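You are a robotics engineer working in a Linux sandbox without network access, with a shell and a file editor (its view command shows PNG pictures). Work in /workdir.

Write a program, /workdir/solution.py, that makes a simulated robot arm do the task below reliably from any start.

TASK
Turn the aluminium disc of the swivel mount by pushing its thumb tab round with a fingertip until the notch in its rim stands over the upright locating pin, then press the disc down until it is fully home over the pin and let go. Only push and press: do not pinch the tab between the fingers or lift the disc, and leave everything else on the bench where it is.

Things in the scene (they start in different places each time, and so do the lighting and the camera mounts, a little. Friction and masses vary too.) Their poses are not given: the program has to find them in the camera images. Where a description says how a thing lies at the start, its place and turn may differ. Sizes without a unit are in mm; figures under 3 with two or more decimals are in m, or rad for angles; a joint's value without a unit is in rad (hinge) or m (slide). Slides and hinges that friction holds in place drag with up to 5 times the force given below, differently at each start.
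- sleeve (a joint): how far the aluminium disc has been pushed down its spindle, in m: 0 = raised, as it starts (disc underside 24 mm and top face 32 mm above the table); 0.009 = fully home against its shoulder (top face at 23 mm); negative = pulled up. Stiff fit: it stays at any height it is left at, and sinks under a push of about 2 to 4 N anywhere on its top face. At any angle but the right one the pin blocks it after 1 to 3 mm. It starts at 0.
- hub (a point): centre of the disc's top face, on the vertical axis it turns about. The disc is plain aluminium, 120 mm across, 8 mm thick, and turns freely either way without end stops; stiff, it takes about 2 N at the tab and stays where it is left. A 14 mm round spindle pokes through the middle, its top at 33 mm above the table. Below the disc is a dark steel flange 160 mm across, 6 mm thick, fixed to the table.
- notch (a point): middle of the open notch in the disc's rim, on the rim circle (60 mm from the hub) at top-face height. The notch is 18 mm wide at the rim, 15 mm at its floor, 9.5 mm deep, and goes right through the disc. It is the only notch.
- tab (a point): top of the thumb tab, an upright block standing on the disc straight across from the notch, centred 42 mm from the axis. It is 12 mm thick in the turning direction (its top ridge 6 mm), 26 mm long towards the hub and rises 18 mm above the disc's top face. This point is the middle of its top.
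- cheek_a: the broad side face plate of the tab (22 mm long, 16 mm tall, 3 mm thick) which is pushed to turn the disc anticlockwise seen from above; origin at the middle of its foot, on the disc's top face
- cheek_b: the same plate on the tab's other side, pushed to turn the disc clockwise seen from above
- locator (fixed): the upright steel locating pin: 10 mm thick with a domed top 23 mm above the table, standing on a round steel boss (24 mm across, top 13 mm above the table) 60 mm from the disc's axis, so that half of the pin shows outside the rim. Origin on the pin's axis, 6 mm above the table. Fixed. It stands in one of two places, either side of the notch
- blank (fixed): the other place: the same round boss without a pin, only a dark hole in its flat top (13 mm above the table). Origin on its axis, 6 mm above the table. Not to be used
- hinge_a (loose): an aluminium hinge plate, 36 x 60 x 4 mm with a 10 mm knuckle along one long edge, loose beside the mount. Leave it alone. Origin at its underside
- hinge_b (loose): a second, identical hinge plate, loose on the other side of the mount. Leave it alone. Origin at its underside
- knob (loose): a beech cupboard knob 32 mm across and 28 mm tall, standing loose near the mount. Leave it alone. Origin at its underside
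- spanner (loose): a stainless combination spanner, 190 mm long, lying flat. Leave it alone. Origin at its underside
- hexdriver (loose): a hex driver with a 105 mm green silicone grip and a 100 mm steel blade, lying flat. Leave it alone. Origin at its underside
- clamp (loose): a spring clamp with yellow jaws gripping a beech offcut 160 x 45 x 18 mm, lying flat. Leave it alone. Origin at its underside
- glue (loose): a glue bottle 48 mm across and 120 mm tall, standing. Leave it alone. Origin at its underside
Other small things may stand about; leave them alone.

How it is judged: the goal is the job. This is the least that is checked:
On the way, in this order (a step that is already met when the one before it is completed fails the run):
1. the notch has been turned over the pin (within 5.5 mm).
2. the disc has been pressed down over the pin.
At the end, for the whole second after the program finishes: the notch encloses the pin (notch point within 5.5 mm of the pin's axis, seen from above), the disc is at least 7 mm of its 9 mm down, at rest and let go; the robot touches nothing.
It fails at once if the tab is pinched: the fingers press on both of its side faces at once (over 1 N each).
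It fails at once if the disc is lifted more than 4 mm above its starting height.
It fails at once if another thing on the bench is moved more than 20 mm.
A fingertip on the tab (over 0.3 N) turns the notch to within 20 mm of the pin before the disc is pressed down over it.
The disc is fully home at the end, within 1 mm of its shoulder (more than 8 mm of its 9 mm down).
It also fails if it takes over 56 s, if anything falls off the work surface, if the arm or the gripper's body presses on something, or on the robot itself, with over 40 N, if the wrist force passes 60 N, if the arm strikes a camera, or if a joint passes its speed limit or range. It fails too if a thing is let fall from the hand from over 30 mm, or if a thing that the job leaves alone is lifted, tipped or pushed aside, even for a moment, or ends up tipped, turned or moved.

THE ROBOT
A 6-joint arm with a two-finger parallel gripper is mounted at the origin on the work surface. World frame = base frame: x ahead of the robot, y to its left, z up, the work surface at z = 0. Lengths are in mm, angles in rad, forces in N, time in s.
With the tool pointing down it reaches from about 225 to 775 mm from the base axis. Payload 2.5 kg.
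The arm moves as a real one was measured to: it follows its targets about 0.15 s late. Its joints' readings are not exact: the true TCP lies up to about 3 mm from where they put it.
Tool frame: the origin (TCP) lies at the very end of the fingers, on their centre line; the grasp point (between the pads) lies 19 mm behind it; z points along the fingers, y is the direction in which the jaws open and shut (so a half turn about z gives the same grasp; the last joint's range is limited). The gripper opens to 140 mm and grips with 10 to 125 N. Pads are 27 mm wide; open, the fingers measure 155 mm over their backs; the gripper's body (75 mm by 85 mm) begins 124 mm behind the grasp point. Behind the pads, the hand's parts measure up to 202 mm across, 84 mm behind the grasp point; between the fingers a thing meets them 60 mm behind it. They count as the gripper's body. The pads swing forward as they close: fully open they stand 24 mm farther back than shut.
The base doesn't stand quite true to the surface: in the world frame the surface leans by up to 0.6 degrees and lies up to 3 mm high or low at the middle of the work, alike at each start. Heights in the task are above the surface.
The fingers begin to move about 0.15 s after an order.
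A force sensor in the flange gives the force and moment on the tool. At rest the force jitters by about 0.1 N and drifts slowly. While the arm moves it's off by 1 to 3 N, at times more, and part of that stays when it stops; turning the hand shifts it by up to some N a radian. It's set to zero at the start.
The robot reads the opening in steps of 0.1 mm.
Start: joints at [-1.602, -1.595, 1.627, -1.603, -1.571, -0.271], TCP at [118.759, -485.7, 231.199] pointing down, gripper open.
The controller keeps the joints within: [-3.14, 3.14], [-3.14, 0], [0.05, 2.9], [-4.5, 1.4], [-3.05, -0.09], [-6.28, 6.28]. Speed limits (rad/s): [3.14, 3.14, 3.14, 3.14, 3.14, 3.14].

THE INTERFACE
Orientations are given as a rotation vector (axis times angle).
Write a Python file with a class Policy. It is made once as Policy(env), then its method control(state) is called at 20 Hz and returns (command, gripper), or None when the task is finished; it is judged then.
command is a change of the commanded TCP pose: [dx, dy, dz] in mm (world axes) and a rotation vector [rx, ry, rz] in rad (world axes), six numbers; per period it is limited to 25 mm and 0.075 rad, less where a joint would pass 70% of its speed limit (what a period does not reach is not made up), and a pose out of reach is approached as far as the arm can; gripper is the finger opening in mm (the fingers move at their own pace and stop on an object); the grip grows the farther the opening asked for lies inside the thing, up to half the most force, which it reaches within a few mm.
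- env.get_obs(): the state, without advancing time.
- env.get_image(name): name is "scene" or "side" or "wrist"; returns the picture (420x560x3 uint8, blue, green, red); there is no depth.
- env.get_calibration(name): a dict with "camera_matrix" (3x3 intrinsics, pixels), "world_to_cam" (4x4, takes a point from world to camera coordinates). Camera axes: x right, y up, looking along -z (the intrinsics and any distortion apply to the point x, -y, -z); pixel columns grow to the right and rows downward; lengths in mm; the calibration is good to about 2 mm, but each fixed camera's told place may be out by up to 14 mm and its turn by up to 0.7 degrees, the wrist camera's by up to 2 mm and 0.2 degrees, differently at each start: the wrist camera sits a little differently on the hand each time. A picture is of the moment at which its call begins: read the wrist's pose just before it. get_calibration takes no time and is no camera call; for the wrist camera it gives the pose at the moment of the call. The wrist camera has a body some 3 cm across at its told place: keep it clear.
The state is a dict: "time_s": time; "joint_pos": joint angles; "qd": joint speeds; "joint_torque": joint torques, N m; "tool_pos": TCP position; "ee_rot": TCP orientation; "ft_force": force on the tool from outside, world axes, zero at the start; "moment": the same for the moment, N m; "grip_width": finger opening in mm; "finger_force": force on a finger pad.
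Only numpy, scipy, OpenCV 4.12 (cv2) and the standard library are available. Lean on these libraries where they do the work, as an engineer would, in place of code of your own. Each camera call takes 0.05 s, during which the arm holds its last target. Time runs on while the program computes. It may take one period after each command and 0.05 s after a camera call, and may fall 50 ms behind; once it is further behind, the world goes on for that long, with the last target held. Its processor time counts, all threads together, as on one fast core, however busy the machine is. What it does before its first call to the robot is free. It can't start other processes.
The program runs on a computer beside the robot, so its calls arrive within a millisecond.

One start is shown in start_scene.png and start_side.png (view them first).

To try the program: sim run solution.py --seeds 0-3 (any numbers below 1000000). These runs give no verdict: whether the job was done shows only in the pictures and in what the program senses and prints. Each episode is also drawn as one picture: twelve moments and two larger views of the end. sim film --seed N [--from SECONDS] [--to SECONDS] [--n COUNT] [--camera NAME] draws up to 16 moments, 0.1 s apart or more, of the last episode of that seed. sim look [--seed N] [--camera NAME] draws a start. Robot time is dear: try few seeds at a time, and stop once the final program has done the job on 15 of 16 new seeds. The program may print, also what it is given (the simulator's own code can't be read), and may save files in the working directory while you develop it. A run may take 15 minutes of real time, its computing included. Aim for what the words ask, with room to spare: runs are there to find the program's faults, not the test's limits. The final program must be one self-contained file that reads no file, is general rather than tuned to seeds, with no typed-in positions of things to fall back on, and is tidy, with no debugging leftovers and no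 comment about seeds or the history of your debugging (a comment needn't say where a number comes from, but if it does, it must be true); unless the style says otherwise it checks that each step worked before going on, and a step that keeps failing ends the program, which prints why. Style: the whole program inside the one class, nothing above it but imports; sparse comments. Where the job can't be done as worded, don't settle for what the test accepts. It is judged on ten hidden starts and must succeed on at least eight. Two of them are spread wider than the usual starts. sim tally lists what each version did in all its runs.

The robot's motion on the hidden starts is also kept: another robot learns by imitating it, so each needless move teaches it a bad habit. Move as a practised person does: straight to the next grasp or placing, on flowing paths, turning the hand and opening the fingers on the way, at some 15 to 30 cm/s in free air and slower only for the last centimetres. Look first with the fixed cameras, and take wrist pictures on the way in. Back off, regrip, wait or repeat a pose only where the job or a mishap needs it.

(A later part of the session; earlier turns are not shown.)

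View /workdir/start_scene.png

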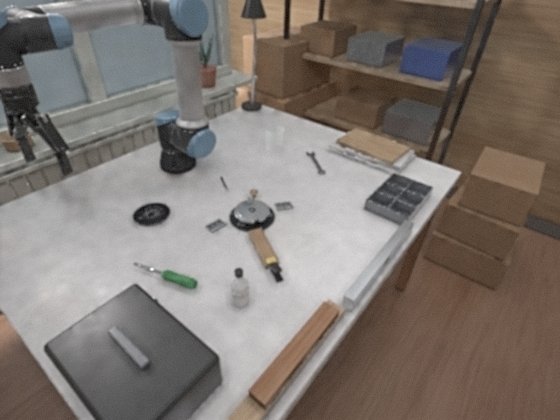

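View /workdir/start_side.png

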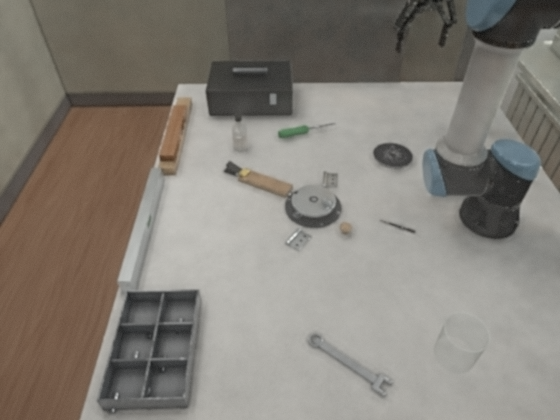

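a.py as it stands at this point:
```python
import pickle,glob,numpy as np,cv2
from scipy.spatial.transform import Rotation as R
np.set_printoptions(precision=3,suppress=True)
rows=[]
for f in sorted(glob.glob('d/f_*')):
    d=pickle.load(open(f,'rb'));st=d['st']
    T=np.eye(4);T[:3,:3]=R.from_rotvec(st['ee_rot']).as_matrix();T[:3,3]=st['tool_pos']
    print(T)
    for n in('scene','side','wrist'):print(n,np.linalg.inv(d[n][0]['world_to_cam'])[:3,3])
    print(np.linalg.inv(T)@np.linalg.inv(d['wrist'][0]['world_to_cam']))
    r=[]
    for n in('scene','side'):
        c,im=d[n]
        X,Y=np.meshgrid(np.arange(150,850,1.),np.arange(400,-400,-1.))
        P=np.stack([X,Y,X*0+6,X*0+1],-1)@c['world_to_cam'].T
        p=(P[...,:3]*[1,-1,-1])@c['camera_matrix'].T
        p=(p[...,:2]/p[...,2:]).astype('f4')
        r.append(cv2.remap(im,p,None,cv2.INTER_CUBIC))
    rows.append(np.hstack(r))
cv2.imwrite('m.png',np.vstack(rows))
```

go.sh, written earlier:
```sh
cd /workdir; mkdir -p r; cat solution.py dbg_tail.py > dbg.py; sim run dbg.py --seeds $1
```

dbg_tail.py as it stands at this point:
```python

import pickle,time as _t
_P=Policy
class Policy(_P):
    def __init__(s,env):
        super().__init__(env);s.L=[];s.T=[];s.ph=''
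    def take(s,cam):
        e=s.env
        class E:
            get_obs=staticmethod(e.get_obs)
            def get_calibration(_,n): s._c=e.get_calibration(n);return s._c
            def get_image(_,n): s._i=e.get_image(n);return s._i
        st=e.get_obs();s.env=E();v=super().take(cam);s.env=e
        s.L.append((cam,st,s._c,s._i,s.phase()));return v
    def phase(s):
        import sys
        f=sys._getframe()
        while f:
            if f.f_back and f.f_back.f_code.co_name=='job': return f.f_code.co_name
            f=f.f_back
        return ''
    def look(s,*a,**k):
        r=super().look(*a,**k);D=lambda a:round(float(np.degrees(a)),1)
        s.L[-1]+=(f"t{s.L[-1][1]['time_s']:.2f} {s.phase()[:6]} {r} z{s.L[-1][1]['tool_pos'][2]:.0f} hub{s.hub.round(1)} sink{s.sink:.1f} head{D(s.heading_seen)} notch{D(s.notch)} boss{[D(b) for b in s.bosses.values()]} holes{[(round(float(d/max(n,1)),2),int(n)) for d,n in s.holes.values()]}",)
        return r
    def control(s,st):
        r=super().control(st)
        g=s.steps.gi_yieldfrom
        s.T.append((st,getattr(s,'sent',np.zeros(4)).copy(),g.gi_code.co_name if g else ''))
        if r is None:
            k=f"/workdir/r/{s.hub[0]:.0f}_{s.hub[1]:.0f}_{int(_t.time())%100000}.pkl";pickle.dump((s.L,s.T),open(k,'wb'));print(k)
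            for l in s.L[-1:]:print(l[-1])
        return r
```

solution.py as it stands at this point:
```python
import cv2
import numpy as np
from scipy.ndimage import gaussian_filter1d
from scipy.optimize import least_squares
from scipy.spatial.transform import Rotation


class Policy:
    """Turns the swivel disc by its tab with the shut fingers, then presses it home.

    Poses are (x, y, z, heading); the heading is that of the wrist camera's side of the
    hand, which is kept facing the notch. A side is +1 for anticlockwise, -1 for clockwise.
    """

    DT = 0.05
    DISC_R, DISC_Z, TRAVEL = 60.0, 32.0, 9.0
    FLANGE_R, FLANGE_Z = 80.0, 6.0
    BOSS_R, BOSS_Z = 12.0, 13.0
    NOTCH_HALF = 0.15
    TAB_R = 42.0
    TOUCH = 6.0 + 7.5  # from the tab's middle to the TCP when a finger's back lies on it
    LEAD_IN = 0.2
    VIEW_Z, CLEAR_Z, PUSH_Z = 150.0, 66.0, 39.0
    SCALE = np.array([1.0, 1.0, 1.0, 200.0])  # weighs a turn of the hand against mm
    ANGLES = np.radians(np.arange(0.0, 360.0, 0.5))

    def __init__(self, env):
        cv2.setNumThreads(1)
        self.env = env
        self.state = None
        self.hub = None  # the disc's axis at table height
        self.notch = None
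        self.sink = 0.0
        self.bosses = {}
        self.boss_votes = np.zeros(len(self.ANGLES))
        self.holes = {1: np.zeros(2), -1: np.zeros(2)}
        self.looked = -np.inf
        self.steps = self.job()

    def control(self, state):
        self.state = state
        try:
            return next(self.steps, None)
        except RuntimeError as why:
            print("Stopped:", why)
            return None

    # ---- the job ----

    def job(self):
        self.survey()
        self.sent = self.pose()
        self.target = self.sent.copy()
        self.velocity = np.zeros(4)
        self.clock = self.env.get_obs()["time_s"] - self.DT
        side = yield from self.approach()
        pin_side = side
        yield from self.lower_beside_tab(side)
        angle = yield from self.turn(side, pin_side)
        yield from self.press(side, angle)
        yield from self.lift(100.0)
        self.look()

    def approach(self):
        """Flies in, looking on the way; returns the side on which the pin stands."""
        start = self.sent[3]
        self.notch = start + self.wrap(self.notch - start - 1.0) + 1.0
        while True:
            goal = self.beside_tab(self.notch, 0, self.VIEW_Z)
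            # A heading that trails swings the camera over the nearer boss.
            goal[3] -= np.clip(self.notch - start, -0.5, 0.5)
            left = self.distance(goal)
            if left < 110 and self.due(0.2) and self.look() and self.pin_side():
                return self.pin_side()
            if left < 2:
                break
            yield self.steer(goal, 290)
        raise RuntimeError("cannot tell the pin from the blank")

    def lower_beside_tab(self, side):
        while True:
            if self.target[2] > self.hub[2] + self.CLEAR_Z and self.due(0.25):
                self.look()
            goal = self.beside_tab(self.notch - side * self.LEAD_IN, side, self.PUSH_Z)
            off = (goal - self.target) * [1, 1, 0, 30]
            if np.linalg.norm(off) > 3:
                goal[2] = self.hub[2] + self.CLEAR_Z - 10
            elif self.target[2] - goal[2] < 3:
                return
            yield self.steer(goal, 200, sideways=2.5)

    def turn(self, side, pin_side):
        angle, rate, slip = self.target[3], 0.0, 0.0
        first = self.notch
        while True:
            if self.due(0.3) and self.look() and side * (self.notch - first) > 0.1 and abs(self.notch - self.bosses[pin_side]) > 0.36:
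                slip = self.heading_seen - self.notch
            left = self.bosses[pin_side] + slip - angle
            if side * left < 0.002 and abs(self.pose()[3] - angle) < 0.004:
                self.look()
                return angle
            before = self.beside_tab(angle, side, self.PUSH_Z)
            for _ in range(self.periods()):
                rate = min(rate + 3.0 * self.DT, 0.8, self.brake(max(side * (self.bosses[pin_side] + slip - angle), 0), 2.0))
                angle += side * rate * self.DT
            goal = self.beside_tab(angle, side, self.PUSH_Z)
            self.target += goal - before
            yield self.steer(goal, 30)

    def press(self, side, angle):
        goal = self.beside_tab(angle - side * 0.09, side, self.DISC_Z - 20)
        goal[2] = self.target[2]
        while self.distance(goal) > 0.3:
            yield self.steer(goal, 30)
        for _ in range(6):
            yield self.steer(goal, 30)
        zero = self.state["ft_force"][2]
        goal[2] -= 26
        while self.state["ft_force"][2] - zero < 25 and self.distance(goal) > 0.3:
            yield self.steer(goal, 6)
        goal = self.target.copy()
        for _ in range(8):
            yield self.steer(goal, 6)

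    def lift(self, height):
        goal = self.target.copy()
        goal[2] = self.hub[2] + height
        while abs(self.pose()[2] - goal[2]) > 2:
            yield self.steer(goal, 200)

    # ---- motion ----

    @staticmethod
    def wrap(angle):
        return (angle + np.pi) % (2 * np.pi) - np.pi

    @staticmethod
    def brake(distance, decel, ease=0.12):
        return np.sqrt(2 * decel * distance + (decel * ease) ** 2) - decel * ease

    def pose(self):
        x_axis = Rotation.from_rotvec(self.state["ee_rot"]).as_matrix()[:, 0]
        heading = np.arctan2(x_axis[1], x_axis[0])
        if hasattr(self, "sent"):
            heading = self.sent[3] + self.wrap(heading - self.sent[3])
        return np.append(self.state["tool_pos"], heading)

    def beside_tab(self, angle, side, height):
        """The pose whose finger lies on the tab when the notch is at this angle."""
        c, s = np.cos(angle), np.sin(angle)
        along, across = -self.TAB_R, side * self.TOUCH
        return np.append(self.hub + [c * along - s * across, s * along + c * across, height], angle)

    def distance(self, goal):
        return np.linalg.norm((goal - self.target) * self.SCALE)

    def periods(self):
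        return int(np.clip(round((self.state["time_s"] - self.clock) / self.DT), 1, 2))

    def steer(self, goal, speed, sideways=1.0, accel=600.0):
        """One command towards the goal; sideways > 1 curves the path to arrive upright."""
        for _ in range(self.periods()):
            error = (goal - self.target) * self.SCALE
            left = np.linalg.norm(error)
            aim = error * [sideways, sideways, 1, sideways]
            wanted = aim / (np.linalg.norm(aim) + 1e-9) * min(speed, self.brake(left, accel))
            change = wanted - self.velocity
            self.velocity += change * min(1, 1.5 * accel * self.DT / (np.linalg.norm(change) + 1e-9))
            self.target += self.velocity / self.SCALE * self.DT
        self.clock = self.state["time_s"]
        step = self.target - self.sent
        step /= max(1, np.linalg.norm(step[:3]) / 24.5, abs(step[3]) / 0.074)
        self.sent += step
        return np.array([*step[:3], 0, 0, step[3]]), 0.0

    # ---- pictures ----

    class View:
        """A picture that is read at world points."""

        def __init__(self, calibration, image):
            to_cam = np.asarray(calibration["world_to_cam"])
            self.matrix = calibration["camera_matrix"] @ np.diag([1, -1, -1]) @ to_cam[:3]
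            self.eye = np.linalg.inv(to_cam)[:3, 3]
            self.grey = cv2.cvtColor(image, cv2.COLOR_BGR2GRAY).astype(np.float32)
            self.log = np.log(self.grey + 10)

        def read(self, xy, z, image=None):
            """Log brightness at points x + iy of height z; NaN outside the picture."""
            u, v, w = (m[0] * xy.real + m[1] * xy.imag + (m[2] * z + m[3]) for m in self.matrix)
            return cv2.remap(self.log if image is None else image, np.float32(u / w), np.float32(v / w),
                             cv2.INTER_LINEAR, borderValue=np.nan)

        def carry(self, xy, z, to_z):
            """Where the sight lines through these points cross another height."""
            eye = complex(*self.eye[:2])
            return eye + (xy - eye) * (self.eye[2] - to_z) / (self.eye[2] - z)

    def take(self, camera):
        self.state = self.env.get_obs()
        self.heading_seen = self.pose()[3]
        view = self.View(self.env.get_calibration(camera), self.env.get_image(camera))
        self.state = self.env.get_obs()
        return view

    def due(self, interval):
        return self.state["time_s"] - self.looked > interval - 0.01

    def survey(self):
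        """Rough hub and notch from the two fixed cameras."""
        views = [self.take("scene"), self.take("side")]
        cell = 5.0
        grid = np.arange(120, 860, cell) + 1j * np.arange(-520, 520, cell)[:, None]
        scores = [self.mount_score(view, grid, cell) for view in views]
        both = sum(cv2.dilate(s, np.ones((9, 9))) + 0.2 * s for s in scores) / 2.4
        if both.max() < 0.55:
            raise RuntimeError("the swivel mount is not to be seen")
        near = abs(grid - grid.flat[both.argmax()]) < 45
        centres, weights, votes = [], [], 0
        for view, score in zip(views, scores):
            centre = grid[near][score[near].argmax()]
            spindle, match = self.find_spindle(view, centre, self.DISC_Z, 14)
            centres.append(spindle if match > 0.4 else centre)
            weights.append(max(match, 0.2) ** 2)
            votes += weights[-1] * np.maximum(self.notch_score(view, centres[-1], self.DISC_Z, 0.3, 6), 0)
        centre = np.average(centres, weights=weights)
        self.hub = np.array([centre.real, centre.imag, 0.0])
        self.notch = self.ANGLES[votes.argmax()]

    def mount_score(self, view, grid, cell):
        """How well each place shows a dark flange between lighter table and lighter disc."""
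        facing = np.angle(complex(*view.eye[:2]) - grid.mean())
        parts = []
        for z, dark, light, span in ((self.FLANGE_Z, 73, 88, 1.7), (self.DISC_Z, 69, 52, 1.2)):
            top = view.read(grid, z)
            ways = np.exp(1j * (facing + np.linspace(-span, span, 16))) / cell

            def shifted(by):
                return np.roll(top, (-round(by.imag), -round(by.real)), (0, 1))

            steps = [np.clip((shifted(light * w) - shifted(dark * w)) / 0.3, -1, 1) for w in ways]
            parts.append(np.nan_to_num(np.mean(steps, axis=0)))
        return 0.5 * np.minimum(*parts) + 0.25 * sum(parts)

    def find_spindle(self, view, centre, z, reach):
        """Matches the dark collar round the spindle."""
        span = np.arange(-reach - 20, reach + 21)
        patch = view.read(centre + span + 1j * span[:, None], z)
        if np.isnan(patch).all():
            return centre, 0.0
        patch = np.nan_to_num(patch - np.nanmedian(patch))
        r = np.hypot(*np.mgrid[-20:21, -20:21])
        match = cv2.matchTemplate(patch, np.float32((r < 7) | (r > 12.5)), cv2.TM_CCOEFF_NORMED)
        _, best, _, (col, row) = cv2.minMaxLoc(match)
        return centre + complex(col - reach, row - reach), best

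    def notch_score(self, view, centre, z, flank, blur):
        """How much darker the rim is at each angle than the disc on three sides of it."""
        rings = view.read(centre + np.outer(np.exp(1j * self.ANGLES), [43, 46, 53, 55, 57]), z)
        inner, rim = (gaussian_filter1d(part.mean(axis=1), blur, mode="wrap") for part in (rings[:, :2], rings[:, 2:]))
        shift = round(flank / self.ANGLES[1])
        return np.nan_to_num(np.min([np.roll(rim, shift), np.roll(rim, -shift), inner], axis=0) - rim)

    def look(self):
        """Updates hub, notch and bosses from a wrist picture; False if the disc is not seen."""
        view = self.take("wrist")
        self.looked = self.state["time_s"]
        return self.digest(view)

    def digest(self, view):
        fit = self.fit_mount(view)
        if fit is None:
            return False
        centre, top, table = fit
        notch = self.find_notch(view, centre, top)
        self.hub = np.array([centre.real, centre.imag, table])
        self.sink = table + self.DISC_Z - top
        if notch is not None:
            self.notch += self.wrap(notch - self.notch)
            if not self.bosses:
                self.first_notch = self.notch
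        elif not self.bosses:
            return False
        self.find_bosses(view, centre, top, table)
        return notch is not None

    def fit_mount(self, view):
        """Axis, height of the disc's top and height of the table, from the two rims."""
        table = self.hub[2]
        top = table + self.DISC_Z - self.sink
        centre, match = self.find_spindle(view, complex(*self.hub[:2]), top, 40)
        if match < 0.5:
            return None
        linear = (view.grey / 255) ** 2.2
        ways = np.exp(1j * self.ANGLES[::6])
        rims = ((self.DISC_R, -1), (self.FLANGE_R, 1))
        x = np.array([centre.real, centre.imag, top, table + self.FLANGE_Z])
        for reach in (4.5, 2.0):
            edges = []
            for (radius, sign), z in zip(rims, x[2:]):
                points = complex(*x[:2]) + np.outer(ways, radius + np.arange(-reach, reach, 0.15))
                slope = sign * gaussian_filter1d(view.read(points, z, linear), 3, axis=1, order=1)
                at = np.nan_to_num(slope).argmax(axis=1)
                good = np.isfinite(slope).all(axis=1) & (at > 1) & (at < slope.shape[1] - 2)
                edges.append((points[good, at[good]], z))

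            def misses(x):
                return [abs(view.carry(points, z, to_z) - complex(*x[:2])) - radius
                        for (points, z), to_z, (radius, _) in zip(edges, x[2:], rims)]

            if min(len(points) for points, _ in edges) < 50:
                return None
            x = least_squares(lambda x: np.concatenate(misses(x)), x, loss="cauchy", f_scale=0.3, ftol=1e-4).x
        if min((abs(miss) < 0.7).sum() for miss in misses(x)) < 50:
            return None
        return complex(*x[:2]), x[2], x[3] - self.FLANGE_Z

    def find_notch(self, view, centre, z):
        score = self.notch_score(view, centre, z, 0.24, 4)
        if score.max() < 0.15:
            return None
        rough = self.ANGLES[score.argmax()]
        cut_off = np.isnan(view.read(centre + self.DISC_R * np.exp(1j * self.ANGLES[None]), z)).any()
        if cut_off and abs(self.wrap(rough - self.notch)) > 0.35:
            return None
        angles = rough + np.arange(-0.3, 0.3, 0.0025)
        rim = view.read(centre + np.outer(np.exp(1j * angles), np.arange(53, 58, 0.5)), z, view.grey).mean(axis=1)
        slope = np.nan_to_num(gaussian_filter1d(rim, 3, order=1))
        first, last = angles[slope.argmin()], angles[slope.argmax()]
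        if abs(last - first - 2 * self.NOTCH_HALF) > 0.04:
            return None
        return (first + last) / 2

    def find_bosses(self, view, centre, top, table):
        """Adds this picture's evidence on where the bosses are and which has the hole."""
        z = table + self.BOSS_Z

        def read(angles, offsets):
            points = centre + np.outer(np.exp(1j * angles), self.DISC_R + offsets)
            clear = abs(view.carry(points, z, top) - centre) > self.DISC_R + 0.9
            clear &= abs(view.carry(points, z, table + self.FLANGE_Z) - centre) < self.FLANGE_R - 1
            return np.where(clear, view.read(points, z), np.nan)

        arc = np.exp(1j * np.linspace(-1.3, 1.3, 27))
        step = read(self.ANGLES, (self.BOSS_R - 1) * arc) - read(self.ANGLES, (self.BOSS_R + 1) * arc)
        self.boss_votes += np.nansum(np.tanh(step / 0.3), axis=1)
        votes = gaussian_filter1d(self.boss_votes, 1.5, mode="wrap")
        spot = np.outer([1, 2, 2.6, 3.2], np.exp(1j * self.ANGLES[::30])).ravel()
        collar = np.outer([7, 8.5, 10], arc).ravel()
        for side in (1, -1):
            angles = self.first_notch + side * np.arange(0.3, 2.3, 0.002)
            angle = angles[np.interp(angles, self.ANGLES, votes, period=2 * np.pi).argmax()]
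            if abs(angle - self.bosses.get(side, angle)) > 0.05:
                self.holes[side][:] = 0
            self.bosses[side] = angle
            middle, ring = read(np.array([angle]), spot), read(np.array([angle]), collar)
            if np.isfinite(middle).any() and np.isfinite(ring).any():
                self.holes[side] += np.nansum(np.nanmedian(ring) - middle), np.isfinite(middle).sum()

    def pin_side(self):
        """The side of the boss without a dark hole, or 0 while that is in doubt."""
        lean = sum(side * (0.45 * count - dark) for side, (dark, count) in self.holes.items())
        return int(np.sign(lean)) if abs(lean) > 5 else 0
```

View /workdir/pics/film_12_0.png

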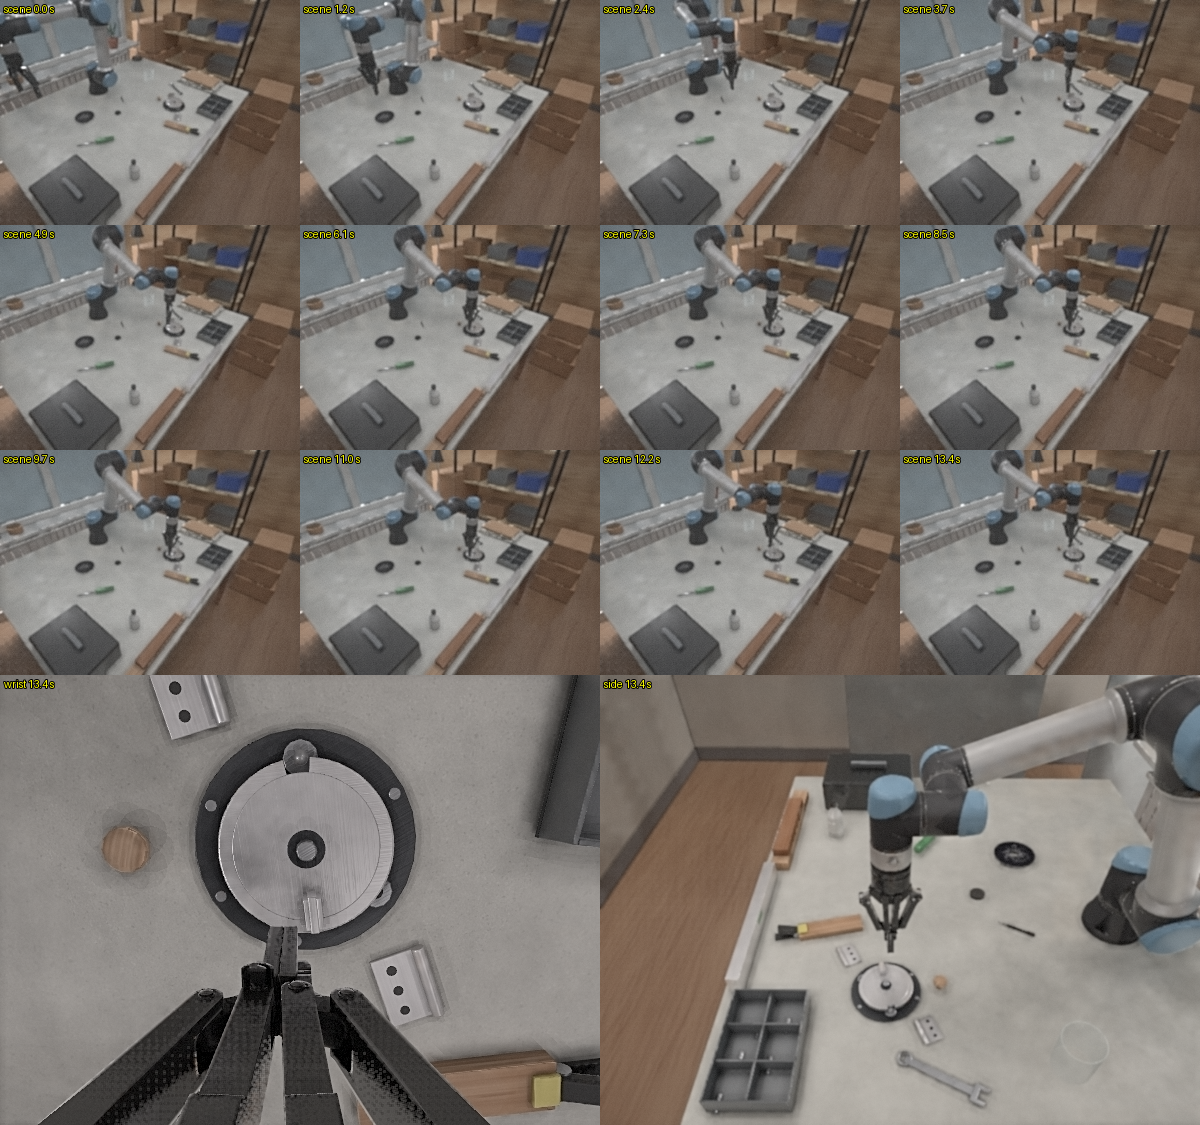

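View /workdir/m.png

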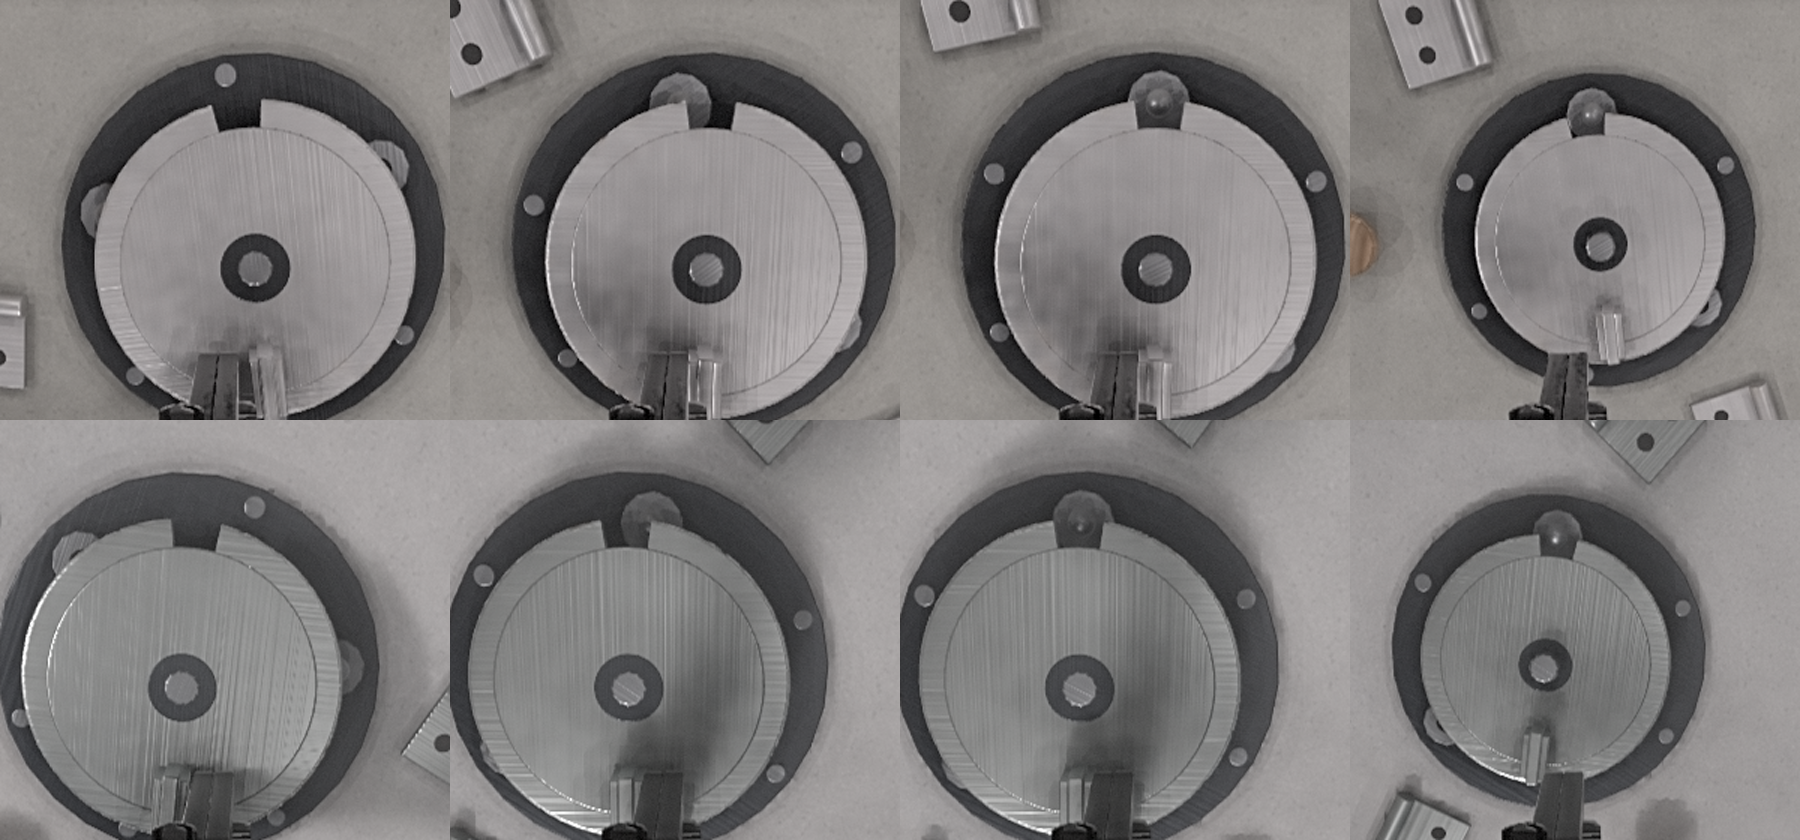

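```bash
cd /workdir; mkdir -p r0; mv r/* r0/; cat > solution.py <<'E'
import cv2
import numpy as np
from scipy.ndimage import gaussian_filter1d
from scipy.optimize import least_squares
from scipy.spatial.transform import Rotation


class Policy:
    """Turns the swivel disc by its tab with the shut fingers, then presses it home.

    Poses are (x, y, z, heading). The heading is that of the wrist camera's side of the
    hand, which is kept facing the notch. Points in plan are complex numbers x + iy.
    A side is +1 for anticlockwise and -1 for clockwise.
    """

    DT = 0.05
    TIME_LIMIT = 52.0
    DISC_R, DISC_Z, TRAVEL = 60.0, 32.0, 9.0
    FLANGE_R, FLANGE_Z = 80.0, 6.0
    BOSS_R, BOSS_Z = 12.0, 13.0
    NOTCH_HALF = 0.15
    TAB_R = 42.0
    TOUCH = 6.0 + 7.5  # from the tab's middle to the TCP when a finger's back lies on it
    LEAD_IN = 0.2
    VIEW, CLEAR, PUSH = 118.0, 26.0, 8.0  # TCP heights above the disc
    MOST_PRESS = 25.0
    SCALE = np.array([1.0, 1.0, 1.0, 200.0])  # weighs a turn of the hand against mm
    ANGLES = np.radians(np.arange(0.0, 360.0, 0.5))

    def __init__(self, env):
        cv2.setNumThreads(1)
        self.env = env
        self.state = None
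        self.sent = np.zeros(4)
        self.target = np.zeros(4)
        self.velocity = np.zeros(4)
        self.clock = 0.0
        self.looked = -np.inf
        self.heading_seen = 0.0
        self.hub = self.notch = self.first_notch = None
        self.top = self.raised = self.DISC_Z
        self.pressed = False
        self.bosses = {}
        self.boss_votes = np.zeros(len(self.ANGLES))
        self.holes = {1: np.zeros(2), -1: np.zeros(2)}
        self.steps = self.job()

    def control(self, state):
        self.state = state
        try:
            if state["time_s"] > self.TIME_LIMIT:
                raise RuntimeError("out of time")
            return next(self.steps, None)
        except RuntimeError as why:
            print("Stopped:", why)
            return None

    # ---- the job ----

    def job(self):
        self.survey()
        self.sent = self.pose()
        self.target = self.sent.copy()
        self.clock = self.state["time_s"]
        yield from self.approach()
        for _ in range(4):
            side = 1 if self.to_turn() > 0 else -1
            trouble = ((yield from self.lower_beside_tab(side))
                       or (yield from self.turn(side))
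                       or (yield from self.press(side)))
            yield from self.lift()
            seen = self.look()
            trouble = trouble or self.inspect(seen)
            if not trouble:
                print(f"Done: the disc is {self.raised - self.top:.1f} mm down over the pin.")
                return
            print("Mishap:", trouble)
        raise RuntimeError(f"gave up after four tries: {trouble}")

    def approach(self):
        """Flies in, looking on the way, until it is known which boss has the pin."""
        start = self.sent[3]
        self.notch = start + np.pi / 2 + self.wrap(self.notch - start - np.pi / 2)
        # A heading that trails swings the camera over the nearer boss; in doubt it visits both.
        for side in (0, -1, 1):
            while True:
                heading = self.notch - np.clip(self.notch - start, -0.5, 0.5)
                goal = self.beside_tab(self.notch, 0, self.VIEW)
                goal[3] = heading
                if side:
                    goal = self.beside_tab(self.bosses.get(side, self.notch + side), 0, self.VIEW - 40)
                if self.distance(goal, self.target) < 110 and self.due(0.2):
                    arrived = self.distance(goal, self.pose()) < 25
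                    if self.look() and self.pin_side(sure=side < 1 or not arrived):
                        return
                    if arrived:
                        break
                yield self.steer(goal, 290)
        raise RuntimeError("cannot make out the disc, the pin and the blank from above")

    def lower_beside_tab(self, side):
        free = self.state["ft_force"][2]
        while True:
            if self.target[2] > self.top + self.CLEAR + 10 and self.due(0.3):
                self.look()
            goal = self.beside_tab(self.notch - side * self.LEAD_IN, side, self.PUSH)
            if self.pose()[2] > self.top + self.CLEAR:
                free = self.state["ft_force"][2]
            elif self.state["ft_force"][2] - free > 8:
                return "the finger landed on something beside the tab"
            if np.linalg.norm((goal - self.target) * [1, 1, 0, 30]) > 3:
                goal[2] = self.top + self.CLEAR
            elif self.target[2] - goal[2] < 3:
                return None
            yield self.steer(goal, 230, sideways=2.5)

    def turn(self, side):
        """Sweeps the finger round the hub; pictures tell how far the notch trails the hand."""
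        angle, rate, slip = self.target[3], 0.0, 0.0
        first, level, free = self.notch, self.top + self.PUSH, self.state["ft_force"]
        place = self.beside_tab(angle, side, self.PUSH)
        nudges = 0
        while True:
            end = self.pin() + slip
            arrived = side * (end - self.pose()[3]) < 0.015
            if arrived or (self.due(0.35) and side * (end - angle) > 0.03):
                if not self.look():
                    self.notch = self.heading_seen - slip if side * (angle - first) > 0 else first
                elif arrived or side * (self.notch - first) > 0.04:
                    slip = self.heading_seen - self.notch
                if arrived and side * self.to_turn() < 0.03:
                    return "the notch is past the pin" if abs(self.to_turn()) > 0.05 else None
                nudges += arrived
            if nudges > 6 or abs(slip) > 0.25 or np.linalg.norm(self.state["ft_force"] - free) > 35:
                return "the disc does not follow the finger"
            before = self.beside_tab(angle, side, self.PUSH)
            for _ in range(self.periods()):
                left = max(side * (self.pin() + slip - angle), 0)
                rate = min(rate + 3.0 * self.DT, 0.85, self.brake(left, 2.5, 0.08))
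                angle += side * rate * self.DT
            place = self.beside_tab(angle, side, self.PUSH)
            self.target += place - before
            place[2] = level
            yield self.steer(place, 40)

    def press(self, side):
        """Eases off the tab and pushes the disc down beside it until the shoulder is felt."""
        goal = self.target.copy()
        away = 3.5j * side * np.exp(1j * goal[3])
        goal[:3] += away.real, away.imag, -2
        while self.distance(goal, self.target) > 1.5:
            yield self.steer(goal, 40, sideways=2.5)
        again, self.pressed = self.pressed, True
        goal[2] = self.raised - self.TRAVEL - 10
        free, drag = self.state["ft_force"][2], []
        while self.distance(goal, self.target) > 0.5:
            depth = self.raised - self.pose()[2]
            if depth < -3.5:
                free = self.state["ft_force"][2]
            force = self.state["ft_force"][2] - free
            if 4 < depth < 7:
                drag.append(force)
            enough = self.MOST_PRESS
            if depth > 7 and drag and not again:
                enough = min(enough, np.median(drag) + 8)
            if force > enough:
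                return None if depth > 6.5 else "the disc is blocked"
            speed = np.interp(depth, [-4, 0, 6, 8], [25, 16, 16, 9])
            yield self.steer(goal, min(speed, np.interp(force, [8, 22], [25, 6])), sideways=4)
        return "the shoulder was not felt"

    def lift(self):
        goal = self.target.copy()
        goal[2] = self.raised + 55
        while abs(self.pose()[2] - goal[2]) > 5:
            yield self.steer(goal, 200)

    def inspect(self, seen):
        if seen and abs(self.to_turn()) * self.DISC_R > 5:
            return "the notch is not round the pin"
        if self.raised - self.top < self.TRAVEL - 1.5:
            return "the disc is not seen to be down"
        return None

    def pin_side(self, sure=False):
        """The side of the boss without a dark hole; 0 while that is in doubt."""
        lean = 0.0
        for side, (dark, count) in self.holes.items():
            if count:
                lean += side * min(count / 25, 1) * np.clip(0.45 - dark / count, -0.45, 0.45)
        return int(np.sign(lean)) if abs(lean) > 0.2 or not sure else 0

    def pin(self):
        return self.bosses[self.pin_side()]

    def to_turn(self):
        return self.pin() - self.notch

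    # ---- motion ----

    @staticmethod
    def wrap(angle):
        return (angle + np.pi) % (2 * np.pi) - np.pi

    @staticmethod
    def brake(distance, decel, ease):
        return np.sqrt(2 * decel * distance + (decel * ease) ** 2) - decel * ease

    def pose(self):
        x_axis = Rotation.from_rotvec(self.state["ee_rot"]).as_matrix()[:, 0]
        heading = self.sent[3] + self.wrap(np.arctan2(x_axis[1], x_axis[0]) - self.sent[3])
        return np.append(self.state["tool_pos"], heading)

    def beside_tab(self, angle, side, height):
        """The pose whose finger lies on the tab when the notch is at this angle."""
        at = self.hub + complex(-self.TAB_R, side * self.TOUCH) * np.exp(1j * angle)
        return np.array([at.real, at.imag, self.top + height, angle])

    def distance(self, a, b):
        return np.linalg.norm((a - b) * self.SCALE)

    def periods(self):
        return int(np.clip(round((self.state["time_s"] - self.clock) / self.DT), 1, 2))

    def steer(self, goal, speed, sideways=1.0, accel=600.0):
        """One command towards the goal; sideways > 1 curves the path to arrive upright."""
        for _ in range(self.periods()):
            error = (goal - self.target) * self.SCALE
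            aim = error * [sideways, sideways, 1, sideways]
            pace = min(speed, self.brake(np.linalg.norm(error), accel, 0.12))
            change = aim / (np.linalg.norm(aim) + 1e-9) * pace - self.velocity
            self.velocity += change * min(1, 1.5 * accel * self.DT / (np.linalg.norm(change) + 1e-9))
            self.target += self.velocity / self.SCALE * self.DT
        self.clock = self.state["time_s"]
        step = self.target - self.sent
        step /= max(1, np.linalg.norm(step[:3]) / 24.5, abs(step[3]) / 0.074)
        self.sent += step
        return np.array([*step[:3], 0, 0, step[3]]), 0.0

    # ---- pictures ----

    class View:
        """A picture that is read at world points."""

        def __init__(self, calibration, image):
            to_cam = np.asarray(calibration["world_to_cam"])
            self.matrix = calibration["camera_matrix"] @ np.diag([1, -1, -1]) @ to_cam[:3]
            x, y, self.eye_z = np.linalg.inv(to_cam)[:3, 3]
            self.eye = complex(x, y)
            self.log = np.log(cv2.cvtColor(image, cv2.COLOR_BGR2GRAY).astype(np.float32) + 10)

        def read(self, points, z):
            """Log brightness at a 2-D array of points of height z; NaN outside the picture."""
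            u, v, w = (m[0] * points.real + m[1] * points.imag + (m[2] * z + m[3]) for m in self.matrix)
            return cv2.remap(self.log, np.float32(u / w), np.float32(v / w),
                             cv2.INTER_LINEAR, borderValue=np.nan)

        def carry(self, points, z, to_z):
            """Where the sight lines through these points cross another height."""
            return self.eye + (points - self.eye) * (self.eye_z - to_z) / (self.eye_z - z)

    def take(self, camera):
        self.state = self.env.get_obs()
        self.heading_seen = self.pose()[3]
        view = self.View(self.env.get_calibration(camera), self.env.get_image(camera))
        self.state = self.env.get_obs()
        return view

    def due(self, interval):
        return self.state["time_s"] - self.looked > interval - 0.01

    def survey(self):
        """Rough hub and notch from the two fixed cameras."""
        views = [self.take("scene"), self.take("side")]
        cell = 5.0
        grid = np.arange(120, 860, cell) + 1j * np.arange(-520, 520, cell)[:, None]
        scores = [self.mount_score(view, grid, cell) for view in views]
        both = sum(cv2.dilate(s, np.ones((9, 9))) + 0.2 * s for s in scores) / 2.4
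        if both.max() < 0.4:
            raise RuntimeError("the swivel mount is not to be seen")
        near = abs(grid - grid.flat[both.argmax()]) < 45
        centres, weights, votes = [], [], 0
        for view, score in zip(views, scores):
            centre = grid[near][score[near].argmax()]
            spindle, match = self.find_spindle(view, centre, 14)
            centres.append(spindle if match > 0.4 else centre)
            weights.append(max(match, 0.2) ** 2)
            votes += weights[-1] * np.maximum(self.notch_score(view, centres[-1], 0.3, 6), 0)
        self.hub = np.average(centres, weights=weights)
        self.notch = self.ANGLES[votes.argmax()]

    def mount_score(self, view, grid, cell):
        """How well each place shows a dark flange between lighter table and lighter disc."""
        facing = np.angle(view.eye - grid.mean())
        parts = []
        for z, dark, light, span in ((self.FLANGE_Z, 73, 88, 1.7), (self.DISC_Z, 69, 52, 1.2)):
            plan = view.read(grid, z)
            steps = []
            for way in np.exp(1j * (facing + np.linspace(-span, span, 16))) / cell:
                lit, shaded = (np.roll(plan, (-round(r * way.imag), -round(r * way.real)), (0, 1))
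                               for r in (light, dark))
                steps.append(np.clip((lit - shaded) / 0.3, -1, 1))
            parts.append(np.nan_to_num(np.mean(steps, axis=0)))
        return 0.5 * np.minimum(*parts) + 0.25 * sum(parts)

    def find_spindle(self, view, centre, reach):
        """Matches the dark collar round the spindle."""
        span = np.arange(-reach - 20, reach + 21)
        patch = view.read(centre + span + 1j * span[:, None], self.top)
        if np.isnan(patch).all():
            return centre, 0.0
        patch = np.nan_to_num(patch - np.nanmedian(patch))
        r = np.hypot(*np.mgrid[-20:21, -20:21])
        match = cv2.matchTemplate(patch, np.float32((r < 7) | (r > 12.5)), cv2.TM_CCOEFF_NORMED)
        _, best, _, (col, row) = cv2.minMaxLoc(match)
        return centre + complex(col - reach, row - reach), best

    def notch_score(self, view, centre, flank, blur):
        """How much darker the rim is at each angle than the disc on three sides of it."""
        rings = view.read(centre + np.outer(np.exp(1j * self.ANGLES), [43, 46, 53, 55, 57]), self.top)
        inner, rim = (gaussian_filter1d(part.mean(axis=1), blur, mode="wrap")
                      for part in (rings[:, :2], rings[:, 2:]))
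        shift = round(flank / self.ANGLES[1])
        return np.nan_to_num(np.min([np.roll(rim, shift), np.roll(rim, -shift), inner], axis=0) - rim)

    def look(self):
        """Updates the disc and the bosses from a wrist picture; True if the notch was seen."""
        view = self.take("wrist")
        self.looked = self.state["time_s"]
        disc = self.fit_disc(view)
        if disc is None:
            return False
        self.hub, self.top = disc
        notch = self.find_notch(view)
        if notch is not None:
            self.notch += self.wrap(notch - self.notch)
            if self.first_notch is None:
                self.first_notch = self.notch
        if not self.pressed:
            self.raised = self.top
            if self.first_notch is not None:
                self.find_bosses(view)
        return notch is not None

    def fit_disc(self, view):
        """The disc's axis and the height of its top, from its rim."""
        centre, match = self.find_spindle(view, self.hub, 40)
        if match < 0.5:
            return None
        z = self.top
        ways = np.exp(1j * self.ANGLES[::4])
        for reach in (4.5, 2.0):
            points = centre + np.outer(ways, self.DISC_R + np.arange(-reach, reach, 0.15))
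            slope = gaussian_filter1d(np.exp(2.2 * view.read(points, z)), 3, axis=1, order=1)
            at = np.nan_to_num(slope).argmin(axis=1)
            good = np.isfinite(slope).all(axis=1) & (at > 1) & (at < slope.shape[1] - 2)
            if good.sum() < 80:
                return None
            rim = points[good, at[good]]
            fit = least_squares(lambda x: abs(view.carry(rim, z, x[2]) - complex(*x[:2])) - self.DISC_R,
                                [centre.real, centre.imag, z], loss="cauchy", f_scale=0.3, ftol=1e-4)
            centre, z = complex(*fit.x[:2]), fit.x[2]
        return (centre, z) if (abs(fit.fun) < 0.6).sum() >= 80 else None

    def find_notch(self, view):
        score = self.notch_score(view, self.hub, 0.24, 4)
        rim = self.hub + self.DISC_R * np.exp(1j * self.ANGLES[None])
        if np.isnan(view.read(rim, self.top)).any():
            score[abs(self.wrap(self.ANGLES - self.notch)) > 0.35] = 0
        if self.first_notch is not None:
            score[abs(self.wrap(self.ANGLES - self.notch)) > 1.6] = 0
        if score.max() < 0.12:
            return None
        angles = self.ANGLES[score.argmax()] + np.arange(-0.3, 0.3, 0.0025)
        band = view.read(self.hub + np.outer(np.exp(1j * angles), np.arange(53, 58, 0.5)), self.top)
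        slope = np.nan_to_num(gaussian_filter1d(np.exp(band).mean(axis=1), 3, order=1))
        middle = len(angles) // 2
        first, last = angles[slope[:middle].argmin()], angles[middle + slope[middle:].argmax()]
        return (first + last) / 2 if abs(last - first - 2 * self.NOTCH_HALF) < 0.04 else None

    def find_bosses(self, view):
        """Adds this picture's evidence on where the bosses are and which has the hole."""
        table = self.raised - self.DISC_Z
        z = table + self.BOSS_Z

        def read(angles, offsets):
            points = self.hub + np.outer(np.exp(1j * angles), self.DISC_R + offsets)
            clear = abs(view.carry(points, z, self.top) - self.hub) > self.DISC_R + 0.9
            clear &= abs(view.carry(points, z, table + self.FLANGE_Z) - self.hub) < self.FLANGE_R - 1.5
            return np.where(clear, view.read(points, z), np.nan)

        arc = np.exp(1j * np.linspace(-1.3, 1.3, 27))
        step = read(self.ANGLES, (self.BOSS_R - 1) * arc) - read(self.ANGLES, (self.BOSS_R + 1) * arc)
        self.boss_votes += np.nansum(np.tanh(step / 0.3), axis=1)
        votes = gaussian_filter1d(self.boss_votes, 1.5, mode="wrap")
        spot = np.outer([1, 2, 2.6, 3.2], np.exp(1j * self.ANGLES[::30])).ravel()
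        collar = np.outer([7, 8.5, 10], arc).ravel()
        for side in (1, -1):
            angles = self.first_notch + side * np.arange(0.3, 2.3, 0.002)
            along = np.interp(angles, self.ANGLES, votes, period=2 * np.pi)
            angle = angles[along.argmax()]
            if abs(angle - self.bosses.get(side, angle)) > 0.05:
                self.holes[side][:] = 0
            self.bosses[side] = angle
            middle, ring = read(np.array([angle]), spot), read(np.array([angle]), collar)
            if along.max() > 8 and np.isfinite(middle).any() and np.isfinite(ring).any():
                self.holes[side] += np.nansum(np.nanmedian(ring) - middle), np.isfinite(middle).sum()
E
python3 - <<'E'
s=open('dbg_tail.py').read()
s=s.replace("hub{s.hub.round(1)} sink{s.sink:.1f}","hub{s.hub:.1f} top{s.top:.1f}").replace("{s.hub[0]:.0f}_{s.hub[1]:.0f}","{s.hub.real:.0f}_{s.hub.imag:.0f}")
s=s.replace('''s.holes.values()]}"''','''s.holes.values()]} votes{[int(np.interp(b,s.ANGLES,s.boss_votes,period=2*np.pi)) for b in s.bosses.values()]}"''')
s=s.replace("for l in s.L[-1:]:print(l[-1])","for l in s.L[-2:]:print(l[-1])")
open('dbg_tail.py','w').write(s)
E
bash go.sh 2-5
```

```text
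seed 2: ran (8.75 s)
  peaks (forces smoothed over 0.04 s; joint_speed as a share of its limit): {'wrist_N': 23.82, 'joint_speed': 0.35}
  printed:
    Done: the disc is 9.4 mm down over the pin.
    /workdir/r/527_-118_17751.pkl
    t5.40 turn True z36 hub526.9-117.9j top28.9 head-113.3 notch-111.3 boss[14.4, -112.0] holes[(0.0, 0), (-0.1, 217)] votes[158, 241]
    t7.40 look True z80 hub526.5-117.7j top19.5 head-114.0 notch-113.1 boss[14.4, -112.0] holes[(0.0, 0), (-0.1, 217)] votes[158, 241]
seed 3: ran (9.2 s)
  peaks (forces smoothed over 0.04 s; joint_speed as a share of its limit): {'wrist_N': 24.09, 'joint_speed': 0.38}
  printed:
    Done: the disc is 9.5 mm down over the pin.
    /workdir/r/589_-161_17746.pkl
    t5.80 turn True z37 hub589.9-161.6j top29.7 head-50.1 notch-49.5 boss[76.0, -50.0] holes[(0.0, 0), (0.25, 188)] votes[184, 291]
    t7.85 look True z81 hub589.5-161.4j top20.2 head-50.7 notch-49.8 boss[76.0, -50.0] holes[(0.0, 0), (0.25, 188)] votes[184, 291]
seed 4: ran (8.15 s)
  peaks (forces smoothed over 0.04 s; joint_speed as a share of its limit): {'wrist_N': 25.61, 'joint_speed': 0.32}
  printed:
    Done: the disc is 9.5 mm down over the pin.
    /workdir/r/460_-196_17743.pkl
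    t4.90 turn True z36 hub460.7-196.5j top28.6 head71.3 notch70.4 boss[71.0, -55.0] holes[(0.01, 19), (0.97, 95)] votes[186, 199]
    t6.80 look True z80 hub460.3-196.5j top19.1 head71.9 notch72.2 boss[71.0, -55.0] holes[(0.01, 19), (0.97, 95)] votes[186, 199]
seed 5: ran (8.2 s)
  peaks (forces smoothed over 0.04 s; joint_speed as a share of its limit): {'wrist_N': 26.36, 'joint_speed': 0.32}
  printed:
    Done: the disc is 9.3 mm down over the pin.
    /workdir/r/581_11_17742.pkl
    t5.00 turn True z35 hub581.7+10.7j top27.5 head21.1 notch21.1 boss[22.0, -103.9] holes[(-0.03, 21), (1.35, 177)] votes[175, 179]
    t6.85 look True z79 hub581.3+10.8j top18.1 head21.6 notch21.6 boss[22.0, -103.9] holes[(-0.03, 21), (1.35, 177)] votes[175, 179]
seed 2 drawn, picture: /workdir/pics/film_16_2.png
seed 3 drawn, picture: /workdir/pics/film_16_3.png
seed 4 drawn, picture: /workdir/pics/film_16_4.png
seed 5 drawn, picture: /workdir/pics/film_16_5.png
4 run
```

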